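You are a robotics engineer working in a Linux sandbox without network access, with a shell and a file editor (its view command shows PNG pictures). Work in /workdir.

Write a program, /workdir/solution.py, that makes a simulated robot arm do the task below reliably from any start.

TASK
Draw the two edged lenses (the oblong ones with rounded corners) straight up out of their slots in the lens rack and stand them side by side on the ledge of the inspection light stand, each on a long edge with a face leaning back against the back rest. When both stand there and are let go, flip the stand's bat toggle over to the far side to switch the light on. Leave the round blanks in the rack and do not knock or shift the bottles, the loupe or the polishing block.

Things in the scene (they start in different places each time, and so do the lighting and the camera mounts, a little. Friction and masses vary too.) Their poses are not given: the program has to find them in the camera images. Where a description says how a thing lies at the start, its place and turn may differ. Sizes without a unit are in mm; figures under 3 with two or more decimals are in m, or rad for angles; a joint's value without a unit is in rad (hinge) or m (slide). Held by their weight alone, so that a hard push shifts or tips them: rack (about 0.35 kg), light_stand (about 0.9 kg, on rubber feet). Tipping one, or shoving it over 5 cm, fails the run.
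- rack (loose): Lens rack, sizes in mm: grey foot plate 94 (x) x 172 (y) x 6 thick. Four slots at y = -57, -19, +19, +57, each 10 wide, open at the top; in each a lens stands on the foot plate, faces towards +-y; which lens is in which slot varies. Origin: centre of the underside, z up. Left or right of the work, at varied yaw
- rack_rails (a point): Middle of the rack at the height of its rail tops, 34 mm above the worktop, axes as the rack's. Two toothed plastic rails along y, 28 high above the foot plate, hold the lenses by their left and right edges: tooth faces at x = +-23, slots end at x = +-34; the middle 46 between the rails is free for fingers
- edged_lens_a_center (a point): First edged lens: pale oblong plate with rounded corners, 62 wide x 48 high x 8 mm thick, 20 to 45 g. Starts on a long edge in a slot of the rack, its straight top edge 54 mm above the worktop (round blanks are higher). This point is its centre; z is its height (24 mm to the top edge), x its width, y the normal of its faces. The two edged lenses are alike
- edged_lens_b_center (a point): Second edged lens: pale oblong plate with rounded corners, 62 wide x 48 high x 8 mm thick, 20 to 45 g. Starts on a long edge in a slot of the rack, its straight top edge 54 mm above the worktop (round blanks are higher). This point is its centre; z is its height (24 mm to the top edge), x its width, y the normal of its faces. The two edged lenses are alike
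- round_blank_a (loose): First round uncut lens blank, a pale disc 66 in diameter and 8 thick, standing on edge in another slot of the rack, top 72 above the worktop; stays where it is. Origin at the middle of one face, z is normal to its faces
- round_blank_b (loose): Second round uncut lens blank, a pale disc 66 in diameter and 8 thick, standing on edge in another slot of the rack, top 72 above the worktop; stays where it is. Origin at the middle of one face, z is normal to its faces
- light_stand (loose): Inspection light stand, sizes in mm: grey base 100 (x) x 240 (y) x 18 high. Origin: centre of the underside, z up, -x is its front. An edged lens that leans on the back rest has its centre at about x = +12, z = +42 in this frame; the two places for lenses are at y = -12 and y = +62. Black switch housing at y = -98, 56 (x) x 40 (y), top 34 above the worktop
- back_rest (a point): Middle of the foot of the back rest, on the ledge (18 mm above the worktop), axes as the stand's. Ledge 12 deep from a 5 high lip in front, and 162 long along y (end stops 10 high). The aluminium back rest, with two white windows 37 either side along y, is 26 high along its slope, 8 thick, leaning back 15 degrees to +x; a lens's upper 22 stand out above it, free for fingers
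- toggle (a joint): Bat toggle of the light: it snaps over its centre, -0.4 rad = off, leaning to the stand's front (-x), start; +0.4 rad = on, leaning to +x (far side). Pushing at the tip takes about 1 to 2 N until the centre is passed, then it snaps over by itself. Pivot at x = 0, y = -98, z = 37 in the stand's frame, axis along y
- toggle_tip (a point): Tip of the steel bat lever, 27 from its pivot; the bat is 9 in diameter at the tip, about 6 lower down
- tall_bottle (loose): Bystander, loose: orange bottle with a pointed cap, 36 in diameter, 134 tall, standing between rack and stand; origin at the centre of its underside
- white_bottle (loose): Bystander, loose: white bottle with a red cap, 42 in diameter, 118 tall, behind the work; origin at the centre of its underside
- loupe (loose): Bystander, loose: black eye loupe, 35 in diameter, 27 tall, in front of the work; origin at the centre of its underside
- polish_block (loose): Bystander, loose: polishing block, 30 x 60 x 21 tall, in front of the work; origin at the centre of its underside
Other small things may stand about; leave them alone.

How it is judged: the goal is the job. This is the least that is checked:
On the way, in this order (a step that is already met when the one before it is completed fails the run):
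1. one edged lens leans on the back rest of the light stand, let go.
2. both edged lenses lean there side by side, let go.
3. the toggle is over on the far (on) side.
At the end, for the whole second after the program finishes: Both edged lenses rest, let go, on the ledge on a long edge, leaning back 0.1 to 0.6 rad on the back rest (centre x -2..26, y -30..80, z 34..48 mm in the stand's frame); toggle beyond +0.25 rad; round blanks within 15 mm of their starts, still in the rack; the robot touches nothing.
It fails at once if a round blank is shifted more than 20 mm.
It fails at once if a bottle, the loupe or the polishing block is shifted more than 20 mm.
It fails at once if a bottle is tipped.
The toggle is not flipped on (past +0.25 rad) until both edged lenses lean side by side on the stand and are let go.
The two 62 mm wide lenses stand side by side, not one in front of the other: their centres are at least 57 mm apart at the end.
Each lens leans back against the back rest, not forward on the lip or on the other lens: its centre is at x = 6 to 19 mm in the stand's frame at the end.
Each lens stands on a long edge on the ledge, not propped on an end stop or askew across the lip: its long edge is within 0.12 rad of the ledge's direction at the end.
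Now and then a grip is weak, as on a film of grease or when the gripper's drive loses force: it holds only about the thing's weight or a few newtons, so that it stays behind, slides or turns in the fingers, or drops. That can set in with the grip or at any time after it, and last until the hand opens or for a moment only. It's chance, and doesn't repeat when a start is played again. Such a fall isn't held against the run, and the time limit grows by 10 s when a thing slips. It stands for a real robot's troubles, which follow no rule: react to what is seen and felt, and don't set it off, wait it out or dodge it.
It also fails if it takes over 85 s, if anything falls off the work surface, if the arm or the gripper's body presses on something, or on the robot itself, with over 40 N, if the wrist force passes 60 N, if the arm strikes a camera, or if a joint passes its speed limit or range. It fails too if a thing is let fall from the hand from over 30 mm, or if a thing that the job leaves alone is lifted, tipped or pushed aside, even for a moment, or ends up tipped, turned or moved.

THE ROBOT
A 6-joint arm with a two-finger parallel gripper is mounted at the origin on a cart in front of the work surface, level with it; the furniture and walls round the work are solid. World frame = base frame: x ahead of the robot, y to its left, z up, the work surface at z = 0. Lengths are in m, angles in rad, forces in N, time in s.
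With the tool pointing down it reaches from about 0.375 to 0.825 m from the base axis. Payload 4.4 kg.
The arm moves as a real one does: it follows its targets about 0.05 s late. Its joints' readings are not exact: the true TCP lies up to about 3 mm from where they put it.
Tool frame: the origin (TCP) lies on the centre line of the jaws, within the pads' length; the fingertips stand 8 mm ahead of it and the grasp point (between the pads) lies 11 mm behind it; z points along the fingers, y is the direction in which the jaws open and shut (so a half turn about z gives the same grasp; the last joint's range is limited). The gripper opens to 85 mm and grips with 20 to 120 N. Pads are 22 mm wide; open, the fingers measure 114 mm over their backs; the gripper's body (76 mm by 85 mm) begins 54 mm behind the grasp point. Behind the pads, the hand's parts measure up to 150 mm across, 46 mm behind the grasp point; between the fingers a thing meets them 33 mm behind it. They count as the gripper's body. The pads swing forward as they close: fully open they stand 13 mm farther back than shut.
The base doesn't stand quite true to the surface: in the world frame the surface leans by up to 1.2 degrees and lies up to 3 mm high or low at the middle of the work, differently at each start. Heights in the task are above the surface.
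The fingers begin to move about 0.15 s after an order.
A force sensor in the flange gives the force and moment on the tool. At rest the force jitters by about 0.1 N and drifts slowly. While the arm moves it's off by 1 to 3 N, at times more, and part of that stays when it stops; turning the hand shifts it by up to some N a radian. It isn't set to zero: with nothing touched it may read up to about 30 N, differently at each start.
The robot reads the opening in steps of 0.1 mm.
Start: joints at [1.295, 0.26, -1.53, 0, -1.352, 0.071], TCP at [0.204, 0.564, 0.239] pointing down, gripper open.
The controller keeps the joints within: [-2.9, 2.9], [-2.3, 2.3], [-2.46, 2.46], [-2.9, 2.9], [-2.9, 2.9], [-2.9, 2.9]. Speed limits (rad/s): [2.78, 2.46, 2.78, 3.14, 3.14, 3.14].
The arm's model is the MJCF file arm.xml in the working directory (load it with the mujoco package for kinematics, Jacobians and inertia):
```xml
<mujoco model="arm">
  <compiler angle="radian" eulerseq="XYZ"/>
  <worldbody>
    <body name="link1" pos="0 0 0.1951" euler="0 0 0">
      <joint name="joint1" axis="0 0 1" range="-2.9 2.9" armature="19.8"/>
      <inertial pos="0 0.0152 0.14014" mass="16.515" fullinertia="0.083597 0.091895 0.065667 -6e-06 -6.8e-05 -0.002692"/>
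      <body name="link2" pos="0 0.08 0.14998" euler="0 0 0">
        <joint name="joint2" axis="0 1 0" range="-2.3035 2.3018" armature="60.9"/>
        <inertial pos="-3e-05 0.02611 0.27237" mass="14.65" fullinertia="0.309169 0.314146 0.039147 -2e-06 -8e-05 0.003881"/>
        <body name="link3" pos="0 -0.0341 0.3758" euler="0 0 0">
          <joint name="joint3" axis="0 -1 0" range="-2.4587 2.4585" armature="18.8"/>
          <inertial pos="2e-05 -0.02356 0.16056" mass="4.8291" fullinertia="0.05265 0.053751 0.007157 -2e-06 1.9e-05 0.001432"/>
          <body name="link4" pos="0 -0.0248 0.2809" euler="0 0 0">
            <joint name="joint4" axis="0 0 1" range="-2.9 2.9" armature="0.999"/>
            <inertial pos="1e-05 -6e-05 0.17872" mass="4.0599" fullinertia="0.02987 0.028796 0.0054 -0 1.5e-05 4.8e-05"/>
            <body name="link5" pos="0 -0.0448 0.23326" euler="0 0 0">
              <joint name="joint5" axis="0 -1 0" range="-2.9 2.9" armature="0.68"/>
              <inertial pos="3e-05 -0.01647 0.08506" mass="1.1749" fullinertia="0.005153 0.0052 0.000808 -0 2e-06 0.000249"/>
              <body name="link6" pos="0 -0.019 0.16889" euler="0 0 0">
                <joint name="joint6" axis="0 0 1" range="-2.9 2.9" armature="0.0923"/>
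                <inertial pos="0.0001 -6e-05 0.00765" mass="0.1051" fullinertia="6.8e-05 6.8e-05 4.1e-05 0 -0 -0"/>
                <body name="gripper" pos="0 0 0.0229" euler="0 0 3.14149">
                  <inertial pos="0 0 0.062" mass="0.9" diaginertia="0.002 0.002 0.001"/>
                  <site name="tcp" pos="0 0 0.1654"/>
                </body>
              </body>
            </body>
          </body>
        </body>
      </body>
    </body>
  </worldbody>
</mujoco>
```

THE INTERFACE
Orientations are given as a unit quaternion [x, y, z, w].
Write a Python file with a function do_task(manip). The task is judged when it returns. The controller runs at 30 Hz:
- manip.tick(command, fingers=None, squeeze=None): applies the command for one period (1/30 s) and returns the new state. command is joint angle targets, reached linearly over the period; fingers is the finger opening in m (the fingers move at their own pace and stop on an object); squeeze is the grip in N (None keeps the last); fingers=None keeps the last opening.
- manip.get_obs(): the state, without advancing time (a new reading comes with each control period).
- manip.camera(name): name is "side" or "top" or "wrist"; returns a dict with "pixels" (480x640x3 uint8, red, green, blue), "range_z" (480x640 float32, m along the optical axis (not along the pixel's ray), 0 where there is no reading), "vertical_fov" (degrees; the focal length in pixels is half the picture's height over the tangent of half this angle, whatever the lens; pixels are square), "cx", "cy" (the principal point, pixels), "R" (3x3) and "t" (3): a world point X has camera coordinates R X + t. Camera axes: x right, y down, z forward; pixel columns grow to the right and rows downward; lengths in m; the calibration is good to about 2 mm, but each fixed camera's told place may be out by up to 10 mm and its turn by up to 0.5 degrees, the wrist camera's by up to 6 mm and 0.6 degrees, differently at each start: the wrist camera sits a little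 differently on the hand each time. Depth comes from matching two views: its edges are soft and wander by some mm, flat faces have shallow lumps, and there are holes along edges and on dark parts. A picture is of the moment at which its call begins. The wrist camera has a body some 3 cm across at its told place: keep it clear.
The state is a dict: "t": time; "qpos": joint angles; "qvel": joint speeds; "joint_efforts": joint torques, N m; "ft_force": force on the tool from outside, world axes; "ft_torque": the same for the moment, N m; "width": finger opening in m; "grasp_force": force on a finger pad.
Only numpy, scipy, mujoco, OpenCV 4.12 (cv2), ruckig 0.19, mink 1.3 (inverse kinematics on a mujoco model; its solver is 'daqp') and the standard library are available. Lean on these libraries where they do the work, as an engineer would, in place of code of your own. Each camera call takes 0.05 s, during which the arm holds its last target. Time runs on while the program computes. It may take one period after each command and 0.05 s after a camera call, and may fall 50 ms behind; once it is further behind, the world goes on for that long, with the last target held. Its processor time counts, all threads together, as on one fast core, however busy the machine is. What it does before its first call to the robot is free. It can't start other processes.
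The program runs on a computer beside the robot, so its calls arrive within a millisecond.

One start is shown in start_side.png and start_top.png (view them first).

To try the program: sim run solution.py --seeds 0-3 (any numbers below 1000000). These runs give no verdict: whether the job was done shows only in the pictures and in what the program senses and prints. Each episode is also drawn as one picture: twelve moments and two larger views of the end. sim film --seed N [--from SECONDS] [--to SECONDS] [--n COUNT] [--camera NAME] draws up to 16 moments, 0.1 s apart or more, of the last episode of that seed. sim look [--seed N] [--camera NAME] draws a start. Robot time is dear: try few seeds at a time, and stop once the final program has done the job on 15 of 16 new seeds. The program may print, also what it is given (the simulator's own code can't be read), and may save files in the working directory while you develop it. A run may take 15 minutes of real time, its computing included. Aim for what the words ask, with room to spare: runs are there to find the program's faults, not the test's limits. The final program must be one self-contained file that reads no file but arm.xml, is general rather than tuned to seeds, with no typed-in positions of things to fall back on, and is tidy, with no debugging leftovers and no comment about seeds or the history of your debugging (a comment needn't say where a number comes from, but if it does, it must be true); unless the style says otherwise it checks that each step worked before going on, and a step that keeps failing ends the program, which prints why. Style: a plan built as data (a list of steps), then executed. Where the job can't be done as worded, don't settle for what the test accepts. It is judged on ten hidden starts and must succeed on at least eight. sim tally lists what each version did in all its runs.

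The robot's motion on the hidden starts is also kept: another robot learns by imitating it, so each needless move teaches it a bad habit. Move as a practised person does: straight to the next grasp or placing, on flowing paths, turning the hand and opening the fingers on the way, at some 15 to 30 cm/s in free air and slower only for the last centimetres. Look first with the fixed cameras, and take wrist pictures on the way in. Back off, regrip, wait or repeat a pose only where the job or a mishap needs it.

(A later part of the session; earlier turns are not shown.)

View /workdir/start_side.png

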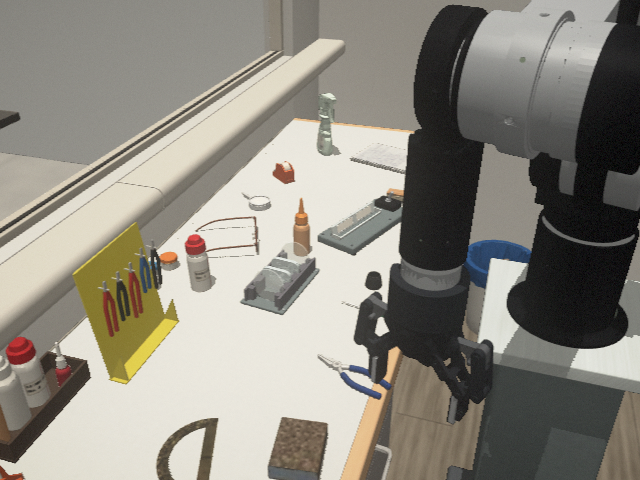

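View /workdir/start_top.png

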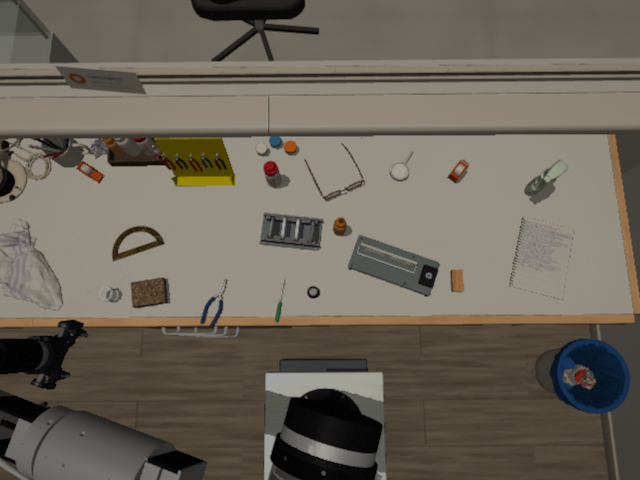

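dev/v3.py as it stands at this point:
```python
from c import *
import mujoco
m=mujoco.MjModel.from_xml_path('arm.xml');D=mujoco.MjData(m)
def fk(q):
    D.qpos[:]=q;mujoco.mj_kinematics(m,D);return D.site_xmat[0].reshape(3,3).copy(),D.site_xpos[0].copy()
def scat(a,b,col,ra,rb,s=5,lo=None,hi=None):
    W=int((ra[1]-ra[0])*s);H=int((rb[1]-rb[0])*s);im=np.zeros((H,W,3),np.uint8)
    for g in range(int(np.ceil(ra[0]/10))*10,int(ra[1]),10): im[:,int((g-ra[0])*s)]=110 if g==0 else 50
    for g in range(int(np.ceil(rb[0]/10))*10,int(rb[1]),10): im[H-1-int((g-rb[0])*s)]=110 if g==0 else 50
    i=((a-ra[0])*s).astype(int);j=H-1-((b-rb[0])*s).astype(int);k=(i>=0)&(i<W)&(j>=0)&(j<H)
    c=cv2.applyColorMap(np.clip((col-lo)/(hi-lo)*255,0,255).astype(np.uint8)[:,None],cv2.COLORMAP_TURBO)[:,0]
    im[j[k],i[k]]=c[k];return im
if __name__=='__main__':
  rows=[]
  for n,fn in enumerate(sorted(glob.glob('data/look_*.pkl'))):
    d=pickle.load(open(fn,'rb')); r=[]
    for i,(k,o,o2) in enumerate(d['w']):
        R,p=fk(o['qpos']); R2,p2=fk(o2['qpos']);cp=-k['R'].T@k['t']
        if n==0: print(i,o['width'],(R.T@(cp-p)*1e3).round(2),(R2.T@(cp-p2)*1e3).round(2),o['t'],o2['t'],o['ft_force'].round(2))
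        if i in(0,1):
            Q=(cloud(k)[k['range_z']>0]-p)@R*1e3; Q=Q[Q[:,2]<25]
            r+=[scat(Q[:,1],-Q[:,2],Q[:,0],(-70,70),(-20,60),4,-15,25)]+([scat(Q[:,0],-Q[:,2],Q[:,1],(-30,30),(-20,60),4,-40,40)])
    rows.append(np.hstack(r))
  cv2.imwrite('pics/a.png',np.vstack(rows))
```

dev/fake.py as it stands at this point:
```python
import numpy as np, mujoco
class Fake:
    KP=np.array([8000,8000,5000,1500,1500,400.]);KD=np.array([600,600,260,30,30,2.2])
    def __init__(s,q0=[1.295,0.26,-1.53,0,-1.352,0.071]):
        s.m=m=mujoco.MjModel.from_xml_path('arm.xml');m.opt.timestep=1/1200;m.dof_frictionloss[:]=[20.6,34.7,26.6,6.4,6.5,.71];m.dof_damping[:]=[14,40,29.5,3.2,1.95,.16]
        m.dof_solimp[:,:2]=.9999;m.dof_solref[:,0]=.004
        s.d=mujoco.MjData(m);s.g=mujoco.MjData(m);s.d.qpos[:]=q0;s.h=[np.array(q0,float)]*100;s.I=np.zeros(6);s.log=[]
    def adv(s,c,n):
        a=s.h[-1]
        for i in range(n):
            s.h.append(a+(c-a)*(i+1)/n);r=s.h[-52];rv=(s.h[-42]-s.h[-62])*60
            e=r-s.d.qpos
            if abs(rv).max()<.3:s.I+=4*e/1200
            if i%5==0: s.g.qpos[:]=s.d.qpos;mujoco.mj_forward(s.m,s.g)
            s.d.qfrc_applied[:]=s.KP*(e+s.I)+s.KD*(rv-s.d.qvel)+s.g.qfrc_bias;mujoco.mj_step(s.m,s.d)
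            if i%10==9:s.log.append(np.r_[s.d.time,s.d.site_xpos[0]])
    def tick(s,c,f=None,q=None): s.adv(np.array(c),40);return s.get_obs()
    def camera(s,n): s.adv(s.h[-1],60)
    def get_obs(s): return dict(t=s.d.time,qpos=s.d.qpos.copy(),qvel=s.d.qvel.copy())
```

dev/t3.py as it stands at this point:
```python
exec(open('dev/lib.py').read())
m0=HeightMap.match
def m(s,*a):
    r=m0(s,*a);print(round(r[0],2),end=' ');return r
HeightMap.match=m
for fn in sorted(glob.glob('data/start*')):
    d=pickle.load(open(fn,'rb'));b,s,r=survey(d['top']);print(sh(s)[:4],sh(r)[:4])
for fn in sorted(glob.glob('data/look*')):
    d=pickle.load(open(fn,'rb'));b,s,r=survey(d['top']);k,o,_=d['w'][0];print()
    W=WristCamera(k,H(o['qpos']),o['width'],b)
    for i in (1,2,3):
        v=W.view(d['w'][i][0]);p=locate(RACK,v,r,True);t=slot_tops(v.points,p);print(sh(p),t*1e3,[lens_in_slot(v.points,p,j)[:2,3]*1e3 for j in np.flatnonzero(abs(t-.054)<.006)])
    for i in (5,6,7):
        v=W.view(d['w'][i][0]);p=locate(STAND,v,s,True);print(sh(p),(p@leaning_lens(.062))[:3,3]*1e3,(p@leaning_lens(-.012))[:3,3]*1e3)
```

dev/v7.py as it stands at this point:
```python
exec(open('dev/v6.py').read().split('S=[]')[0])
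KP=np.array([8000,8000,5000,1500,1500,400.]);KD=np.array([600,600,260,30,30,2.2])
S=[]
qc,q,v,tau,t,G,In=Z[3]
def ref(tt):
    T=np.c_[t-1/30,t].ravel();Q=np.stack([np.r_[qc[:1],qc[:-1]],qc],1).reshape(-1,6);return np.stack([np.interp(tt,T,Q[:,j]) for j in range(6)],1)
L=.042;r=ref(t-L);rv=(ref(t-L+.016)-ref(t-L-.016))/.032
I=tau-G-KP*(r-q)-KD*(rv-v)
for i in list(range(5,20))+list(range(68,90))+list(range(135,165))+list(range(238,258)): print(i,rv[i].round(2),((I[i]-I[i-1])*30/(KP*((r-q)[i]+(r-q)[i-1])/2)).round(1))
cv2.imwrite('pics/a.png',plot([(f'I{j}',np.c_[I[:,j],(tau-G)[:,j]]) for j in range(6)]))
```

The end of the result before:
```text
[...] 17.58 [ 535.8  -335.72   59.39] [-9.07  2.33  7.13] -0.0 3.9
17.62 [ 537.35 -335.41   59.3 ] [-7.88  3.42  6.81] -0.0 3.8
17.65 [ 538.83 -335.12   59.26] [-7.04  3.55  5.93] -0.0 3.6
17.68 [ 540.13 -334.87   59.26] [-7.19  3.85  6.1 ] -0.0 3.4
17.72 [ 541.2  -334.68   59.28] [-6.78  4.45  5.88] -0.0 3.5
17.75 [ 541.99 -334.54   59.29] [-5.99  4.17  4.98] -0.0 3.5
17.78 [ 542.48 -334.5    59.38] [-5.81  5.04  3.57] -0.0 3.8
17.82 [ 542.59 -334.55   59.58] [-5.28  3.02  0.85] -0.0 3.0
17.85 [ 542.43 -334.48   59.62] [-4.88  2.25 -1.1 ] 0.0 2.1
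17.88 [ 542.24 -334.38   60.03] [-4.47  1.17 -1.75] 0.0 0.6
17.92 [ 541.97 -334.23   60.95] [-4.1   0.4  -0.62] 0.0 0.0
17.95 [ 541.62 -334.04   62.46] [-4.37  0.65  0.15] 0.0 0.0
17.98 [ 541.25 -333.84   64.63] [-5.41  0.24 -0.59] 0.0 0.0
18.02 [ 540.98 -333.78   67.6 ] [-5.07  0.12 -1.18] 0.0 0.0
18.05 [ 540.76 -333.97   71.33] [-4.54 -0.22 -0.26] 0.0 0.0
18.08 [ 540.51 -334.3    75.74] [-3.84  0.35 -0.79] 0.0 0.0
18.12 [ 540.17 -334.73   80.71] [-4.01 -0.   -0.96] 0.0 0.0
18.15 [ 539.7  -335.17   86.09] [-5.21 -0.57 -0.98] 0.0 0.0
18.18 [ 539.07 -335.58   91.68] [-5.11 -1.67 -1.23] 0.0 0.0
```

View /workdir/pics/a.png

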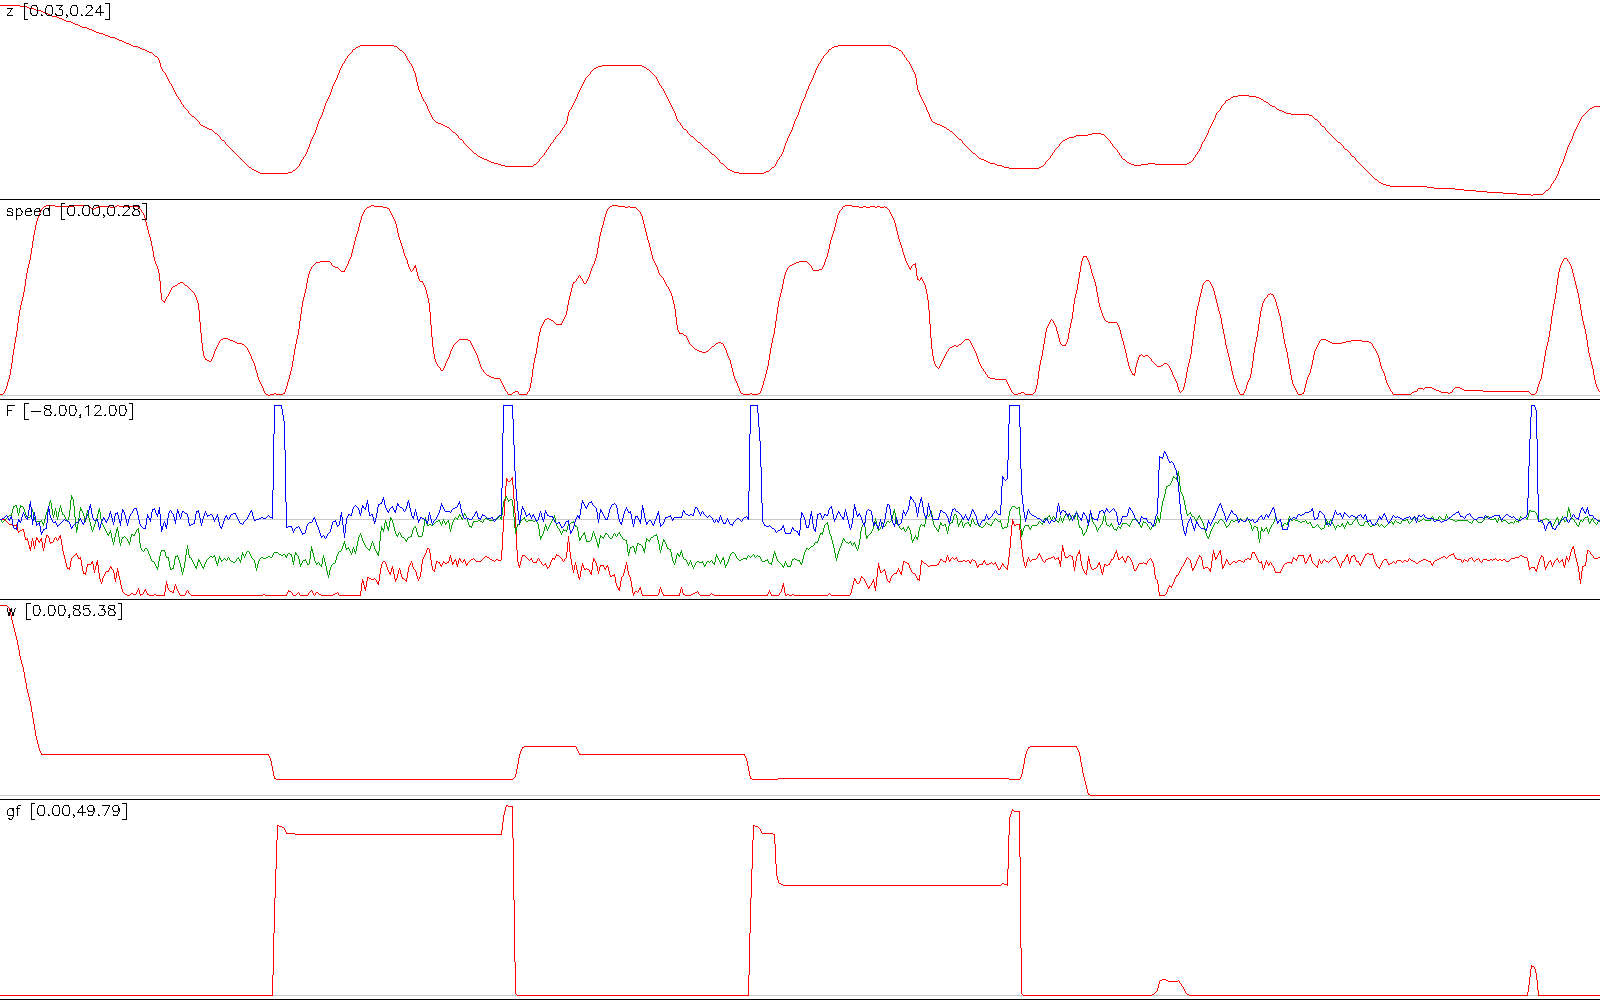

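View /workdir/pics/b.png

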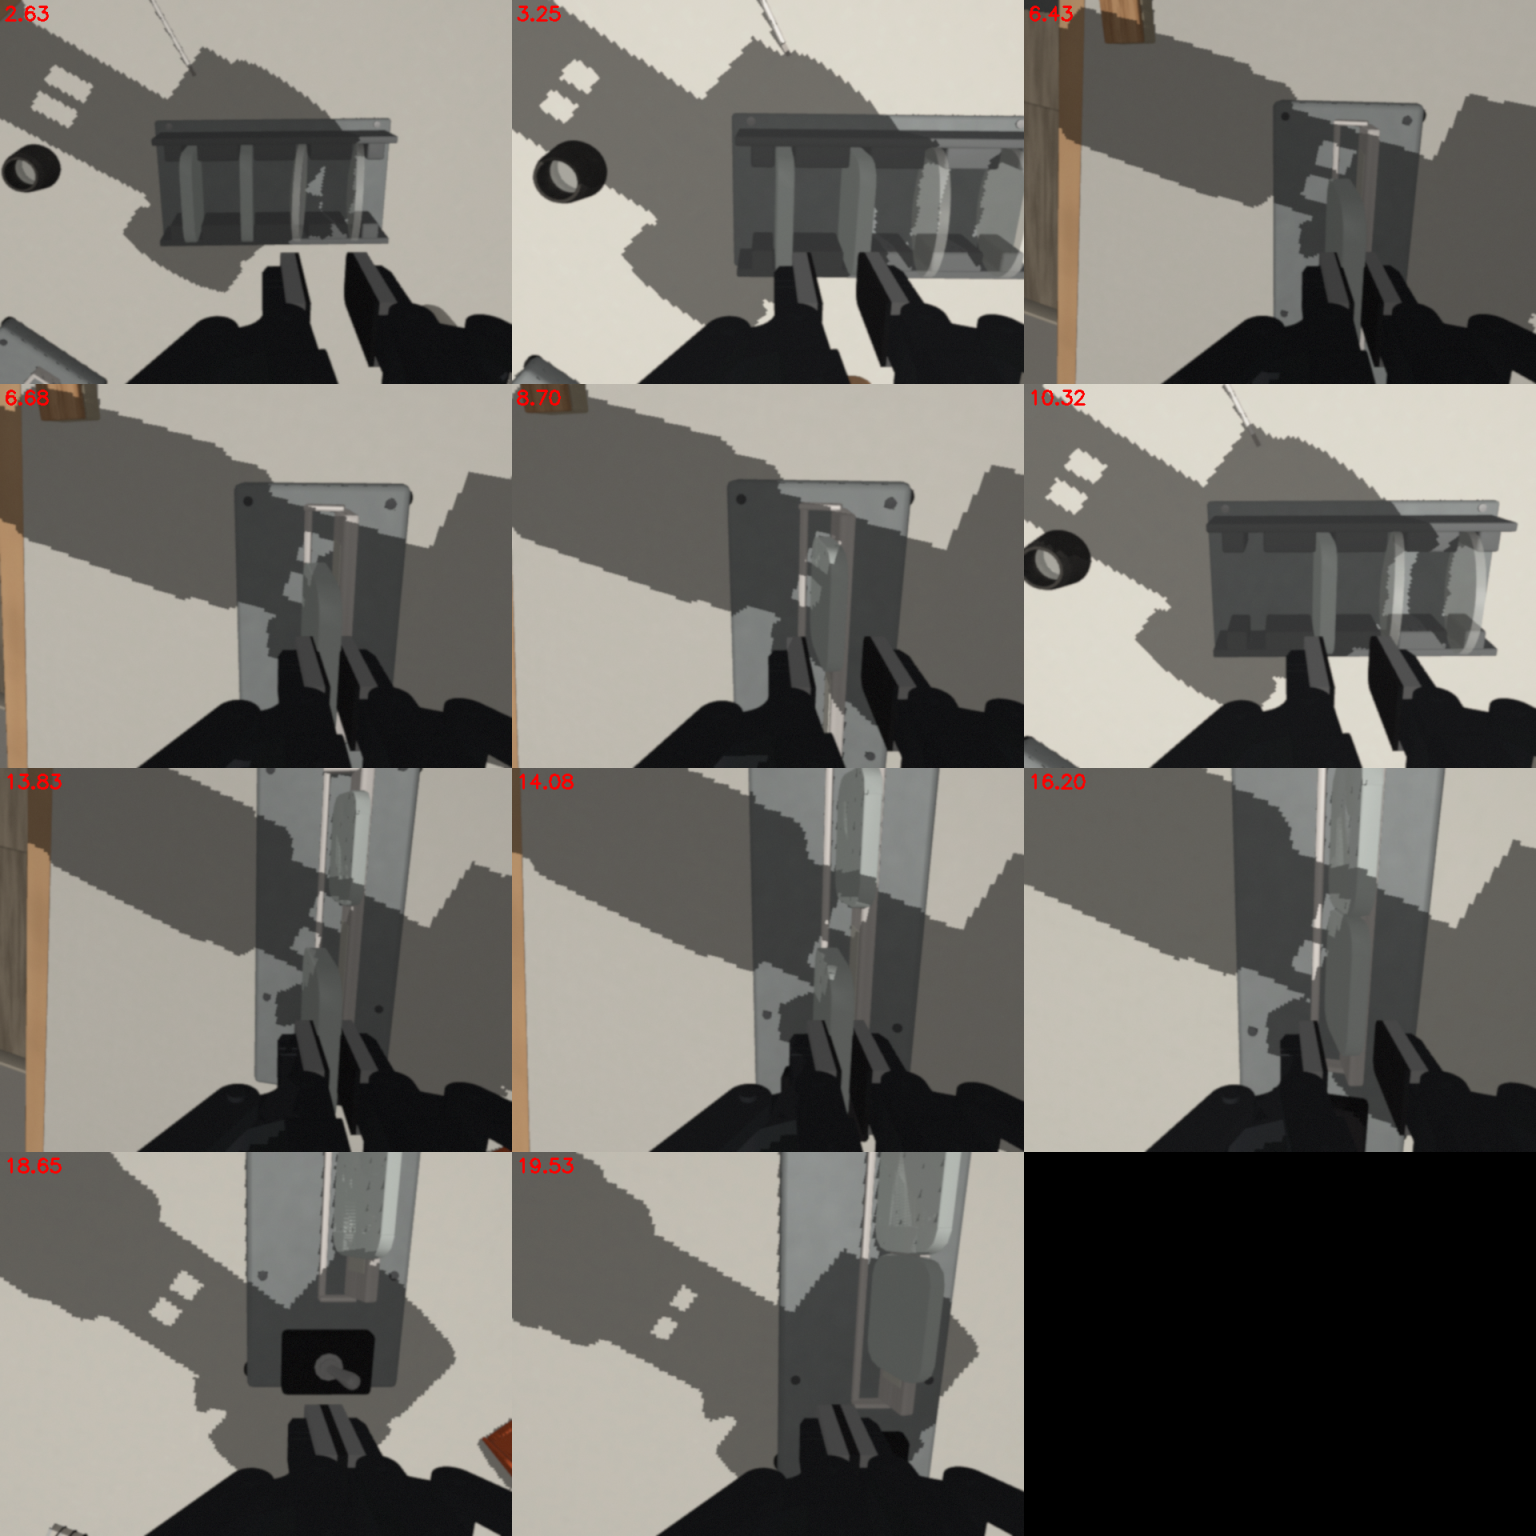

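```bash
cd /workdir; cat > dev/t4.py <<'E'
exec(open('dev/lib.py').read())
from v3 import scat
rows=[]
for fn in ('data/run_14698_1426.pkl','data/run_14688_1427.pkl'):
    d=pickle.load(open(fn,'rb'));p=d['pics'];b,s,r=survey(p[1][1]);W=WristCamera(p[0][1],H(p[0][2]['qpos']),p[0][2]['width'],b)
    V=[W.view(k,1) for n,k,o,i in p[2:]]
    s=locate(STAND,V[2],s,True);row=[]
    for i in (2,7):
        Q=V[i].held*1e3;Q=Q[abs(Q[:,1])<5.5];row.append(scat(Q[:,0],-Q[:,2],Q[:,1],(-40,40),(-60,20),5,-6,6))
    Q=V[3].held*1e3;Q=Q[Q[:,0]>14];row.append(scat(Q[:,1],-Q[:,2],Q[:,0],(-10,10),(-60,20),5,10,35))
    Q=into(seated(s,V[4].bench),V[4].points)*1e3;Q=Q[abs(Q[:,1]-62)<20];row.append(scat(Q[:,0],Q[:,2],Q[:,1],(-20,40),(0,80),5,40,85))
    Q=into(seated(s,V[9].bench),V[9].points)*1e3;Q=Q[abs(Q[:,1]+98)<10];row.append(scat(Q[:,0],Q[:,2],Q[:,1],(-40,40),(0,80),5,-108,-88))
    rows.append(np.hstack(row));row=[]
    for i in (4,8):
        Q=into(seated(s,V[i].bench),V[i].points)*1e3;Q=Q[Q[:,2]<75];row.append(scat(Q[:,1],Q[:,2],Q[:,0],(-60,100),(0,80),5,-5,30))
    rows.append(np.hstack(row))
    print([ (into(s,v.hand[:3,3])*1e3).round() for v in V])
cv2.imwrite('pics/a.png',np.vstack(rows))
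E
python dev/t4.py
```

View /workdir/pics/a.png

```text
[array([ 44., 367., 172.]), array([ 13., 324., 103.]), array([ 19.,  68., 160.]), array([ 16.,  63., 118.]), array([ 24.,  61., 104.]), array([ 27., 340., 114.]), array([ 13.,  -4., 161.]), array([ 12., -10., 118.]), array([ 17., -11.,  90.]), array([-22., -86., 138.]), array([-33., -27., 116.])]
[array([-131., -433.,  173.]), array([ -90., -489.,  104.]), array([  9.,  63., 163.]), array([ 10.,  67., 120.]), array([ 24.,  62., 104.]), array([-133., -446.,  114.]), array([ 10., -19., 163.]), array([ 13., -11., 120.]), array([ 16., -18.,  92.]), array([-21., -94., 138.]), array([-35., -36., 116.])]
```

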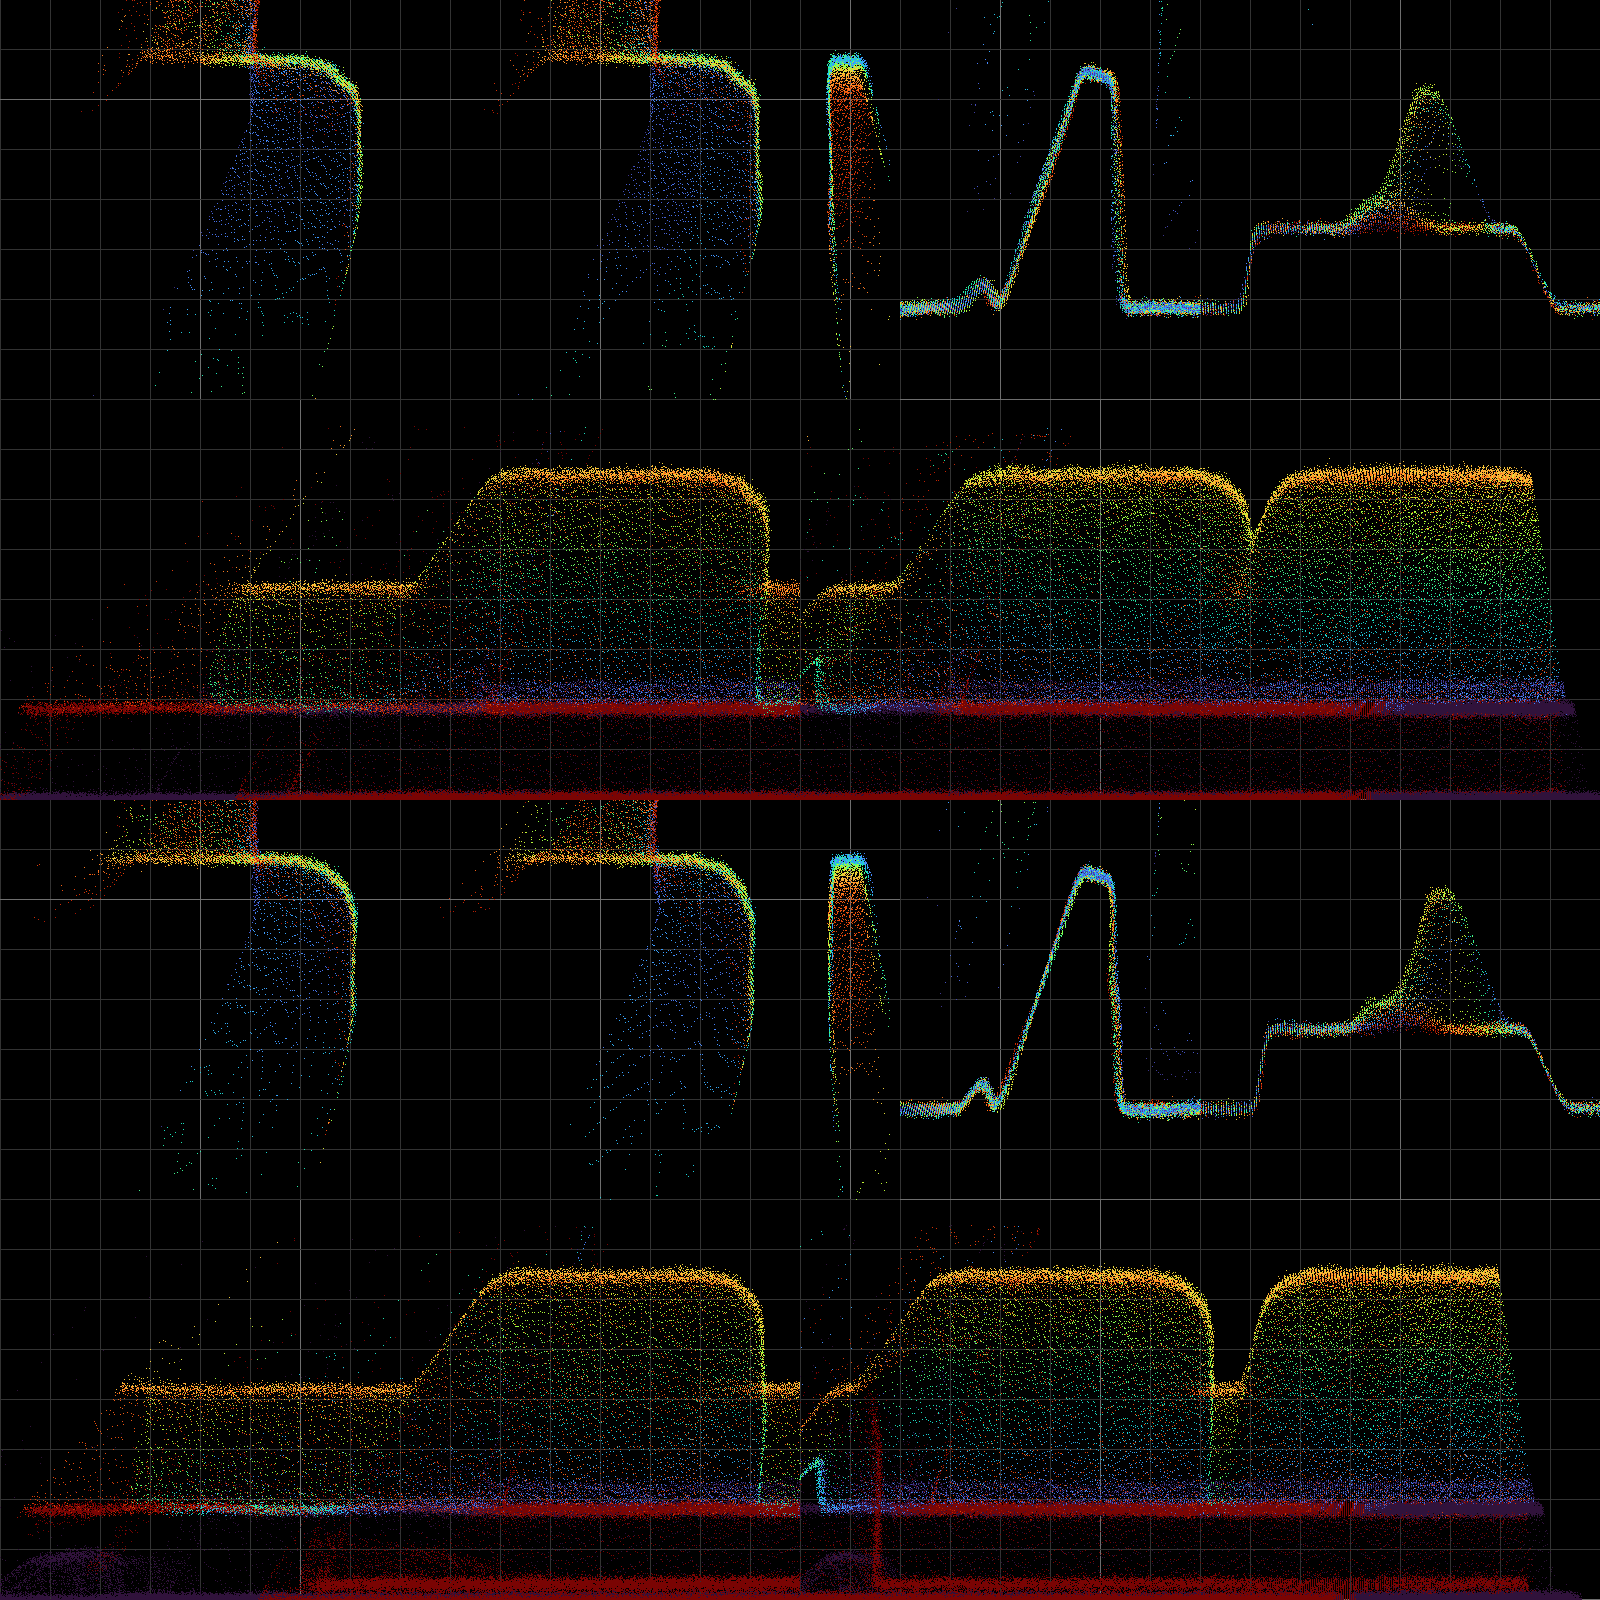

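```bash
cd /workdir; cat > dev/t5.py <<'E'
exec(open('dev/lib.py').read())
from fake import Fake
a=Arm(Fake())
def path(p):
    s1=Arm.state_of(p);s0=s1.copy();s0[2]=.2;s0[3:5]=0;b=np.arctan2(s1[1],s1[0]);q=np.array([b,.26,-1.53,0,-1.35,b-s1[5]]);q=a.solve(Arm.pose_of(s0),q,10);m=9
    for u in np.linspace(0,1,15):q=a.solve(Arm.pose_of(s0+(s1-s0)*u),q,4);m=min(m,-q[4])
    return q,m
for x,y,w in((582,330,-4),(522,286,-15),(542,-250,10),(464,-162,-20),(486,-258,-5),(514,354,15),(470,170,20)):
    s=frame(x/1e3,y/1e3,rz=np.radians(w))
    for be in(30,40,50):
        L=s@frame(.012,.062 if y<0 else -.02,.042,ry=REST_LEAN);p=L@frame(ry=-np.radians(be))@DOWNWARD;q,m=path(p);print(x,y,w,be,q,round(m,2))
for tl in (40,50,60):
  for w in range(-180,180,30):
    p=frame(.52,0,.01,rz=np.radians(w))@frame(ry=-np.radians(tl))@DOWNWARD;q,m=path(p);print(tl,w,q,round(m,2))
E
python dev/t5.py
```

```text
582 330 -4 30 [ 0.63  0.46 -1.75 -0.25 -0.75  0.87] 0.75
582 330 -4 40 [ 0.69  0.4  -1.93 -0.57 -0.57  1.2 ] 0.57
582 330 -4 50 [ 0.71  0.37 -2.09 -1.1  -0.47  1.73] 0.47
522 286 -15 30 [ 0.66  0.32 -1.95 -0.31 -0.74  1.13] 0.74
522 286 -15 40 [ 0.73  0.27 -2.1  -0.65 -0.63  1.5 ] 0.63
522 286 -15 50 [ 0.78  0.27 -2.22 -1.07 -0.6   1.94] 0.6
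542 -250 10 30 [-0.34  0.25 -1.97  0.2  -0.7  -0.65] 0.7
542 -250 10 40 [-0.41  0.18 -2.08  0.46 -0.56 -0.94] 0.56
542 -250 10 50 [-0.53  0.16 -2.15  0.87 -0.51 -1.41] 0.51
464 -162 -20 30 [-0.08  0.06 -2.23 -0.12 -0.6   0.36] 0.6
464 -162 -20 40 [-0.05 -0.04 -2.42 -0.35 -0.37  0.6 ] 0.37
464 -162 -20 50 [-0.08 -0.05 -2.46 -0.45 -0.24  0.68] 0.24
486 -258 -5 30 [-0.34  0.15 -2.1   0.11 -0.64 -0.33] 0.64
486 -258 -5 40 [-0.38  0.06 -2.23  0.29 -0.44 -0.53] 0.44
486 -258 -5 50 [-0.47  0.02 -2.32  0.76 -0.32 -1.05] 0.32
514 354 15 30 [ 0.7   0.35 -1.89 -0.18 -0.67  0.56] 0.67
514 354 15 40 [ 0.73  0.27 -2.08 -0.47 -0.44  0.86] 0.44
514 354 15 50 [ 0.7   0.22 -2.28 -1.29 -0.26  1.65] 0.26
470 170 20 30 [ 0.4   0.07 -2.21 -0.02 -0.6   0.07] 0.6
470 170 20 40 [ 0.41 -0.03 -2.38 -0.07 -0.37  0.12] 0.37
470 170 20 50 [ 0.36 -0.07 -2.46  0.18 -0.16 -0.16] 0.16
40 -180 [-0.01  0.97 -1.16  0.06 -1.7   2.9 ] 1.24
40 -150 [ 0.22  0.93 -1.26 -0.2  -1.63  2.89] 1.25
40 -120 [ 0.36  0.79 -1.52 -0.43 -1.42  2.65] 1.25
40 -90 [ 0.47  0.6  -1.86 -0.68 -1.15  2.47] 1.11
40 -60 [ 0.48  0.37 -2.22 -1.04 -0.84  2.37] 0.82
40 -30 [ 0.31  0.2  -2.46 -1.54 -0.51  2.26] 0.47
40 0 [ 0.07  0.04 -2.45  0.84  0.06 -0.78] -0.06
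40 30 [-0.34  0.15 -2.29  1.23 -0.55 -1.91] 0.52
40 60 [-0.42  0.38 -2.02  0.93 -0.92 -2.12] 0.89
40 90 [-0.37  0.6  -1.7   0.69 -1.23 -2.31] 1.15
40 120 [-0.25  0.79 -1.41  0.48 -1.48 -2.52] 1.25
40 150 [-0.1   0.93 -1.21  0.27 -1.66 -2.79] 1.25
50 -180 [ 0.01  1.16 -0.93  0.02 -1.92  2.9 ] 1.24
50 -150 [ 0.23  1.1  -1.07 -0.23 -1.82  2.89] 1.25
50 -120 [ 0.4   0.93 -1.39 -0.48 -1.58  2.68] 1.25
50 -90 [ 0.53  0.72 -1.79 -0.76 -1.28  2.58] 1.15
50 -60 [ 0.56  0.48 -2.21 -1.19 -0.97  2.59] 0.87
50 -30 [ 0.38  0.35 -2.46 -1.84 -0.73  2.65] 0.52
50 0 [-0.3   0.12 -2.46  2.25 -0.33 -2.49] 0.05
50 30 [-0.51  0.25 -2.33  1.55 -0.72 -2.37] 0.57
50 60 [-0.53  0.49 -1.99  1.08 -1.05 -2.34] 0.94
50 90 [-0.44  0.72 -1.62  0.79 -1.36 -2.41] 1.19
50 120 [-0.3   0.93 -1.27  0.55 -1.65 -2.56] 1.25
50 150 [-0.13  1.1  -1.    0.31 -1.86 -2.79] 1.25
60 -180 [ 0.04  1.4  -0.63 -0.02 -2.17  2.9 ] 1.24
60 -150 [ 0.24  1.28 -0.86 -0.27 -2.02  2.88] 1.25
60 -120 [ 0.42  1.08 -1.25 -0.54 -1.73  2.7 ] 1.25
60 -90 [ 0.57  0.85 -1.71 -0.83 -1.41  2.66] 1.17
60 -60 [ 0.63  0.62 -2.17 -1.28 -1.12  2.75] 0.91
60 -30 [ 0.44  0.5  -2.46 -2.   -0.97  2.9 ] 0.56
60 0 [-0.48  0.45 -2.46  2.44 -0.85 -2.9 ] 0.0
60 30 [-0.65  0.42 -2.32  1.71 -0.94 -2.69] 0.59
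60 60 [-0.63  0.62 -1.94  1.19 -1.19 -2.51] 0.97
60 90 [-0.5   0.85 -1.52  0.86 -1.5  -2.49] 1.21
60 120 [-0.34  1.08 -1.12  0.62 -1.81 -2.57] 1.25
60 150 [-0.15  1.28 -0.78  0.37 -2.06 -2.76] 1.25
```

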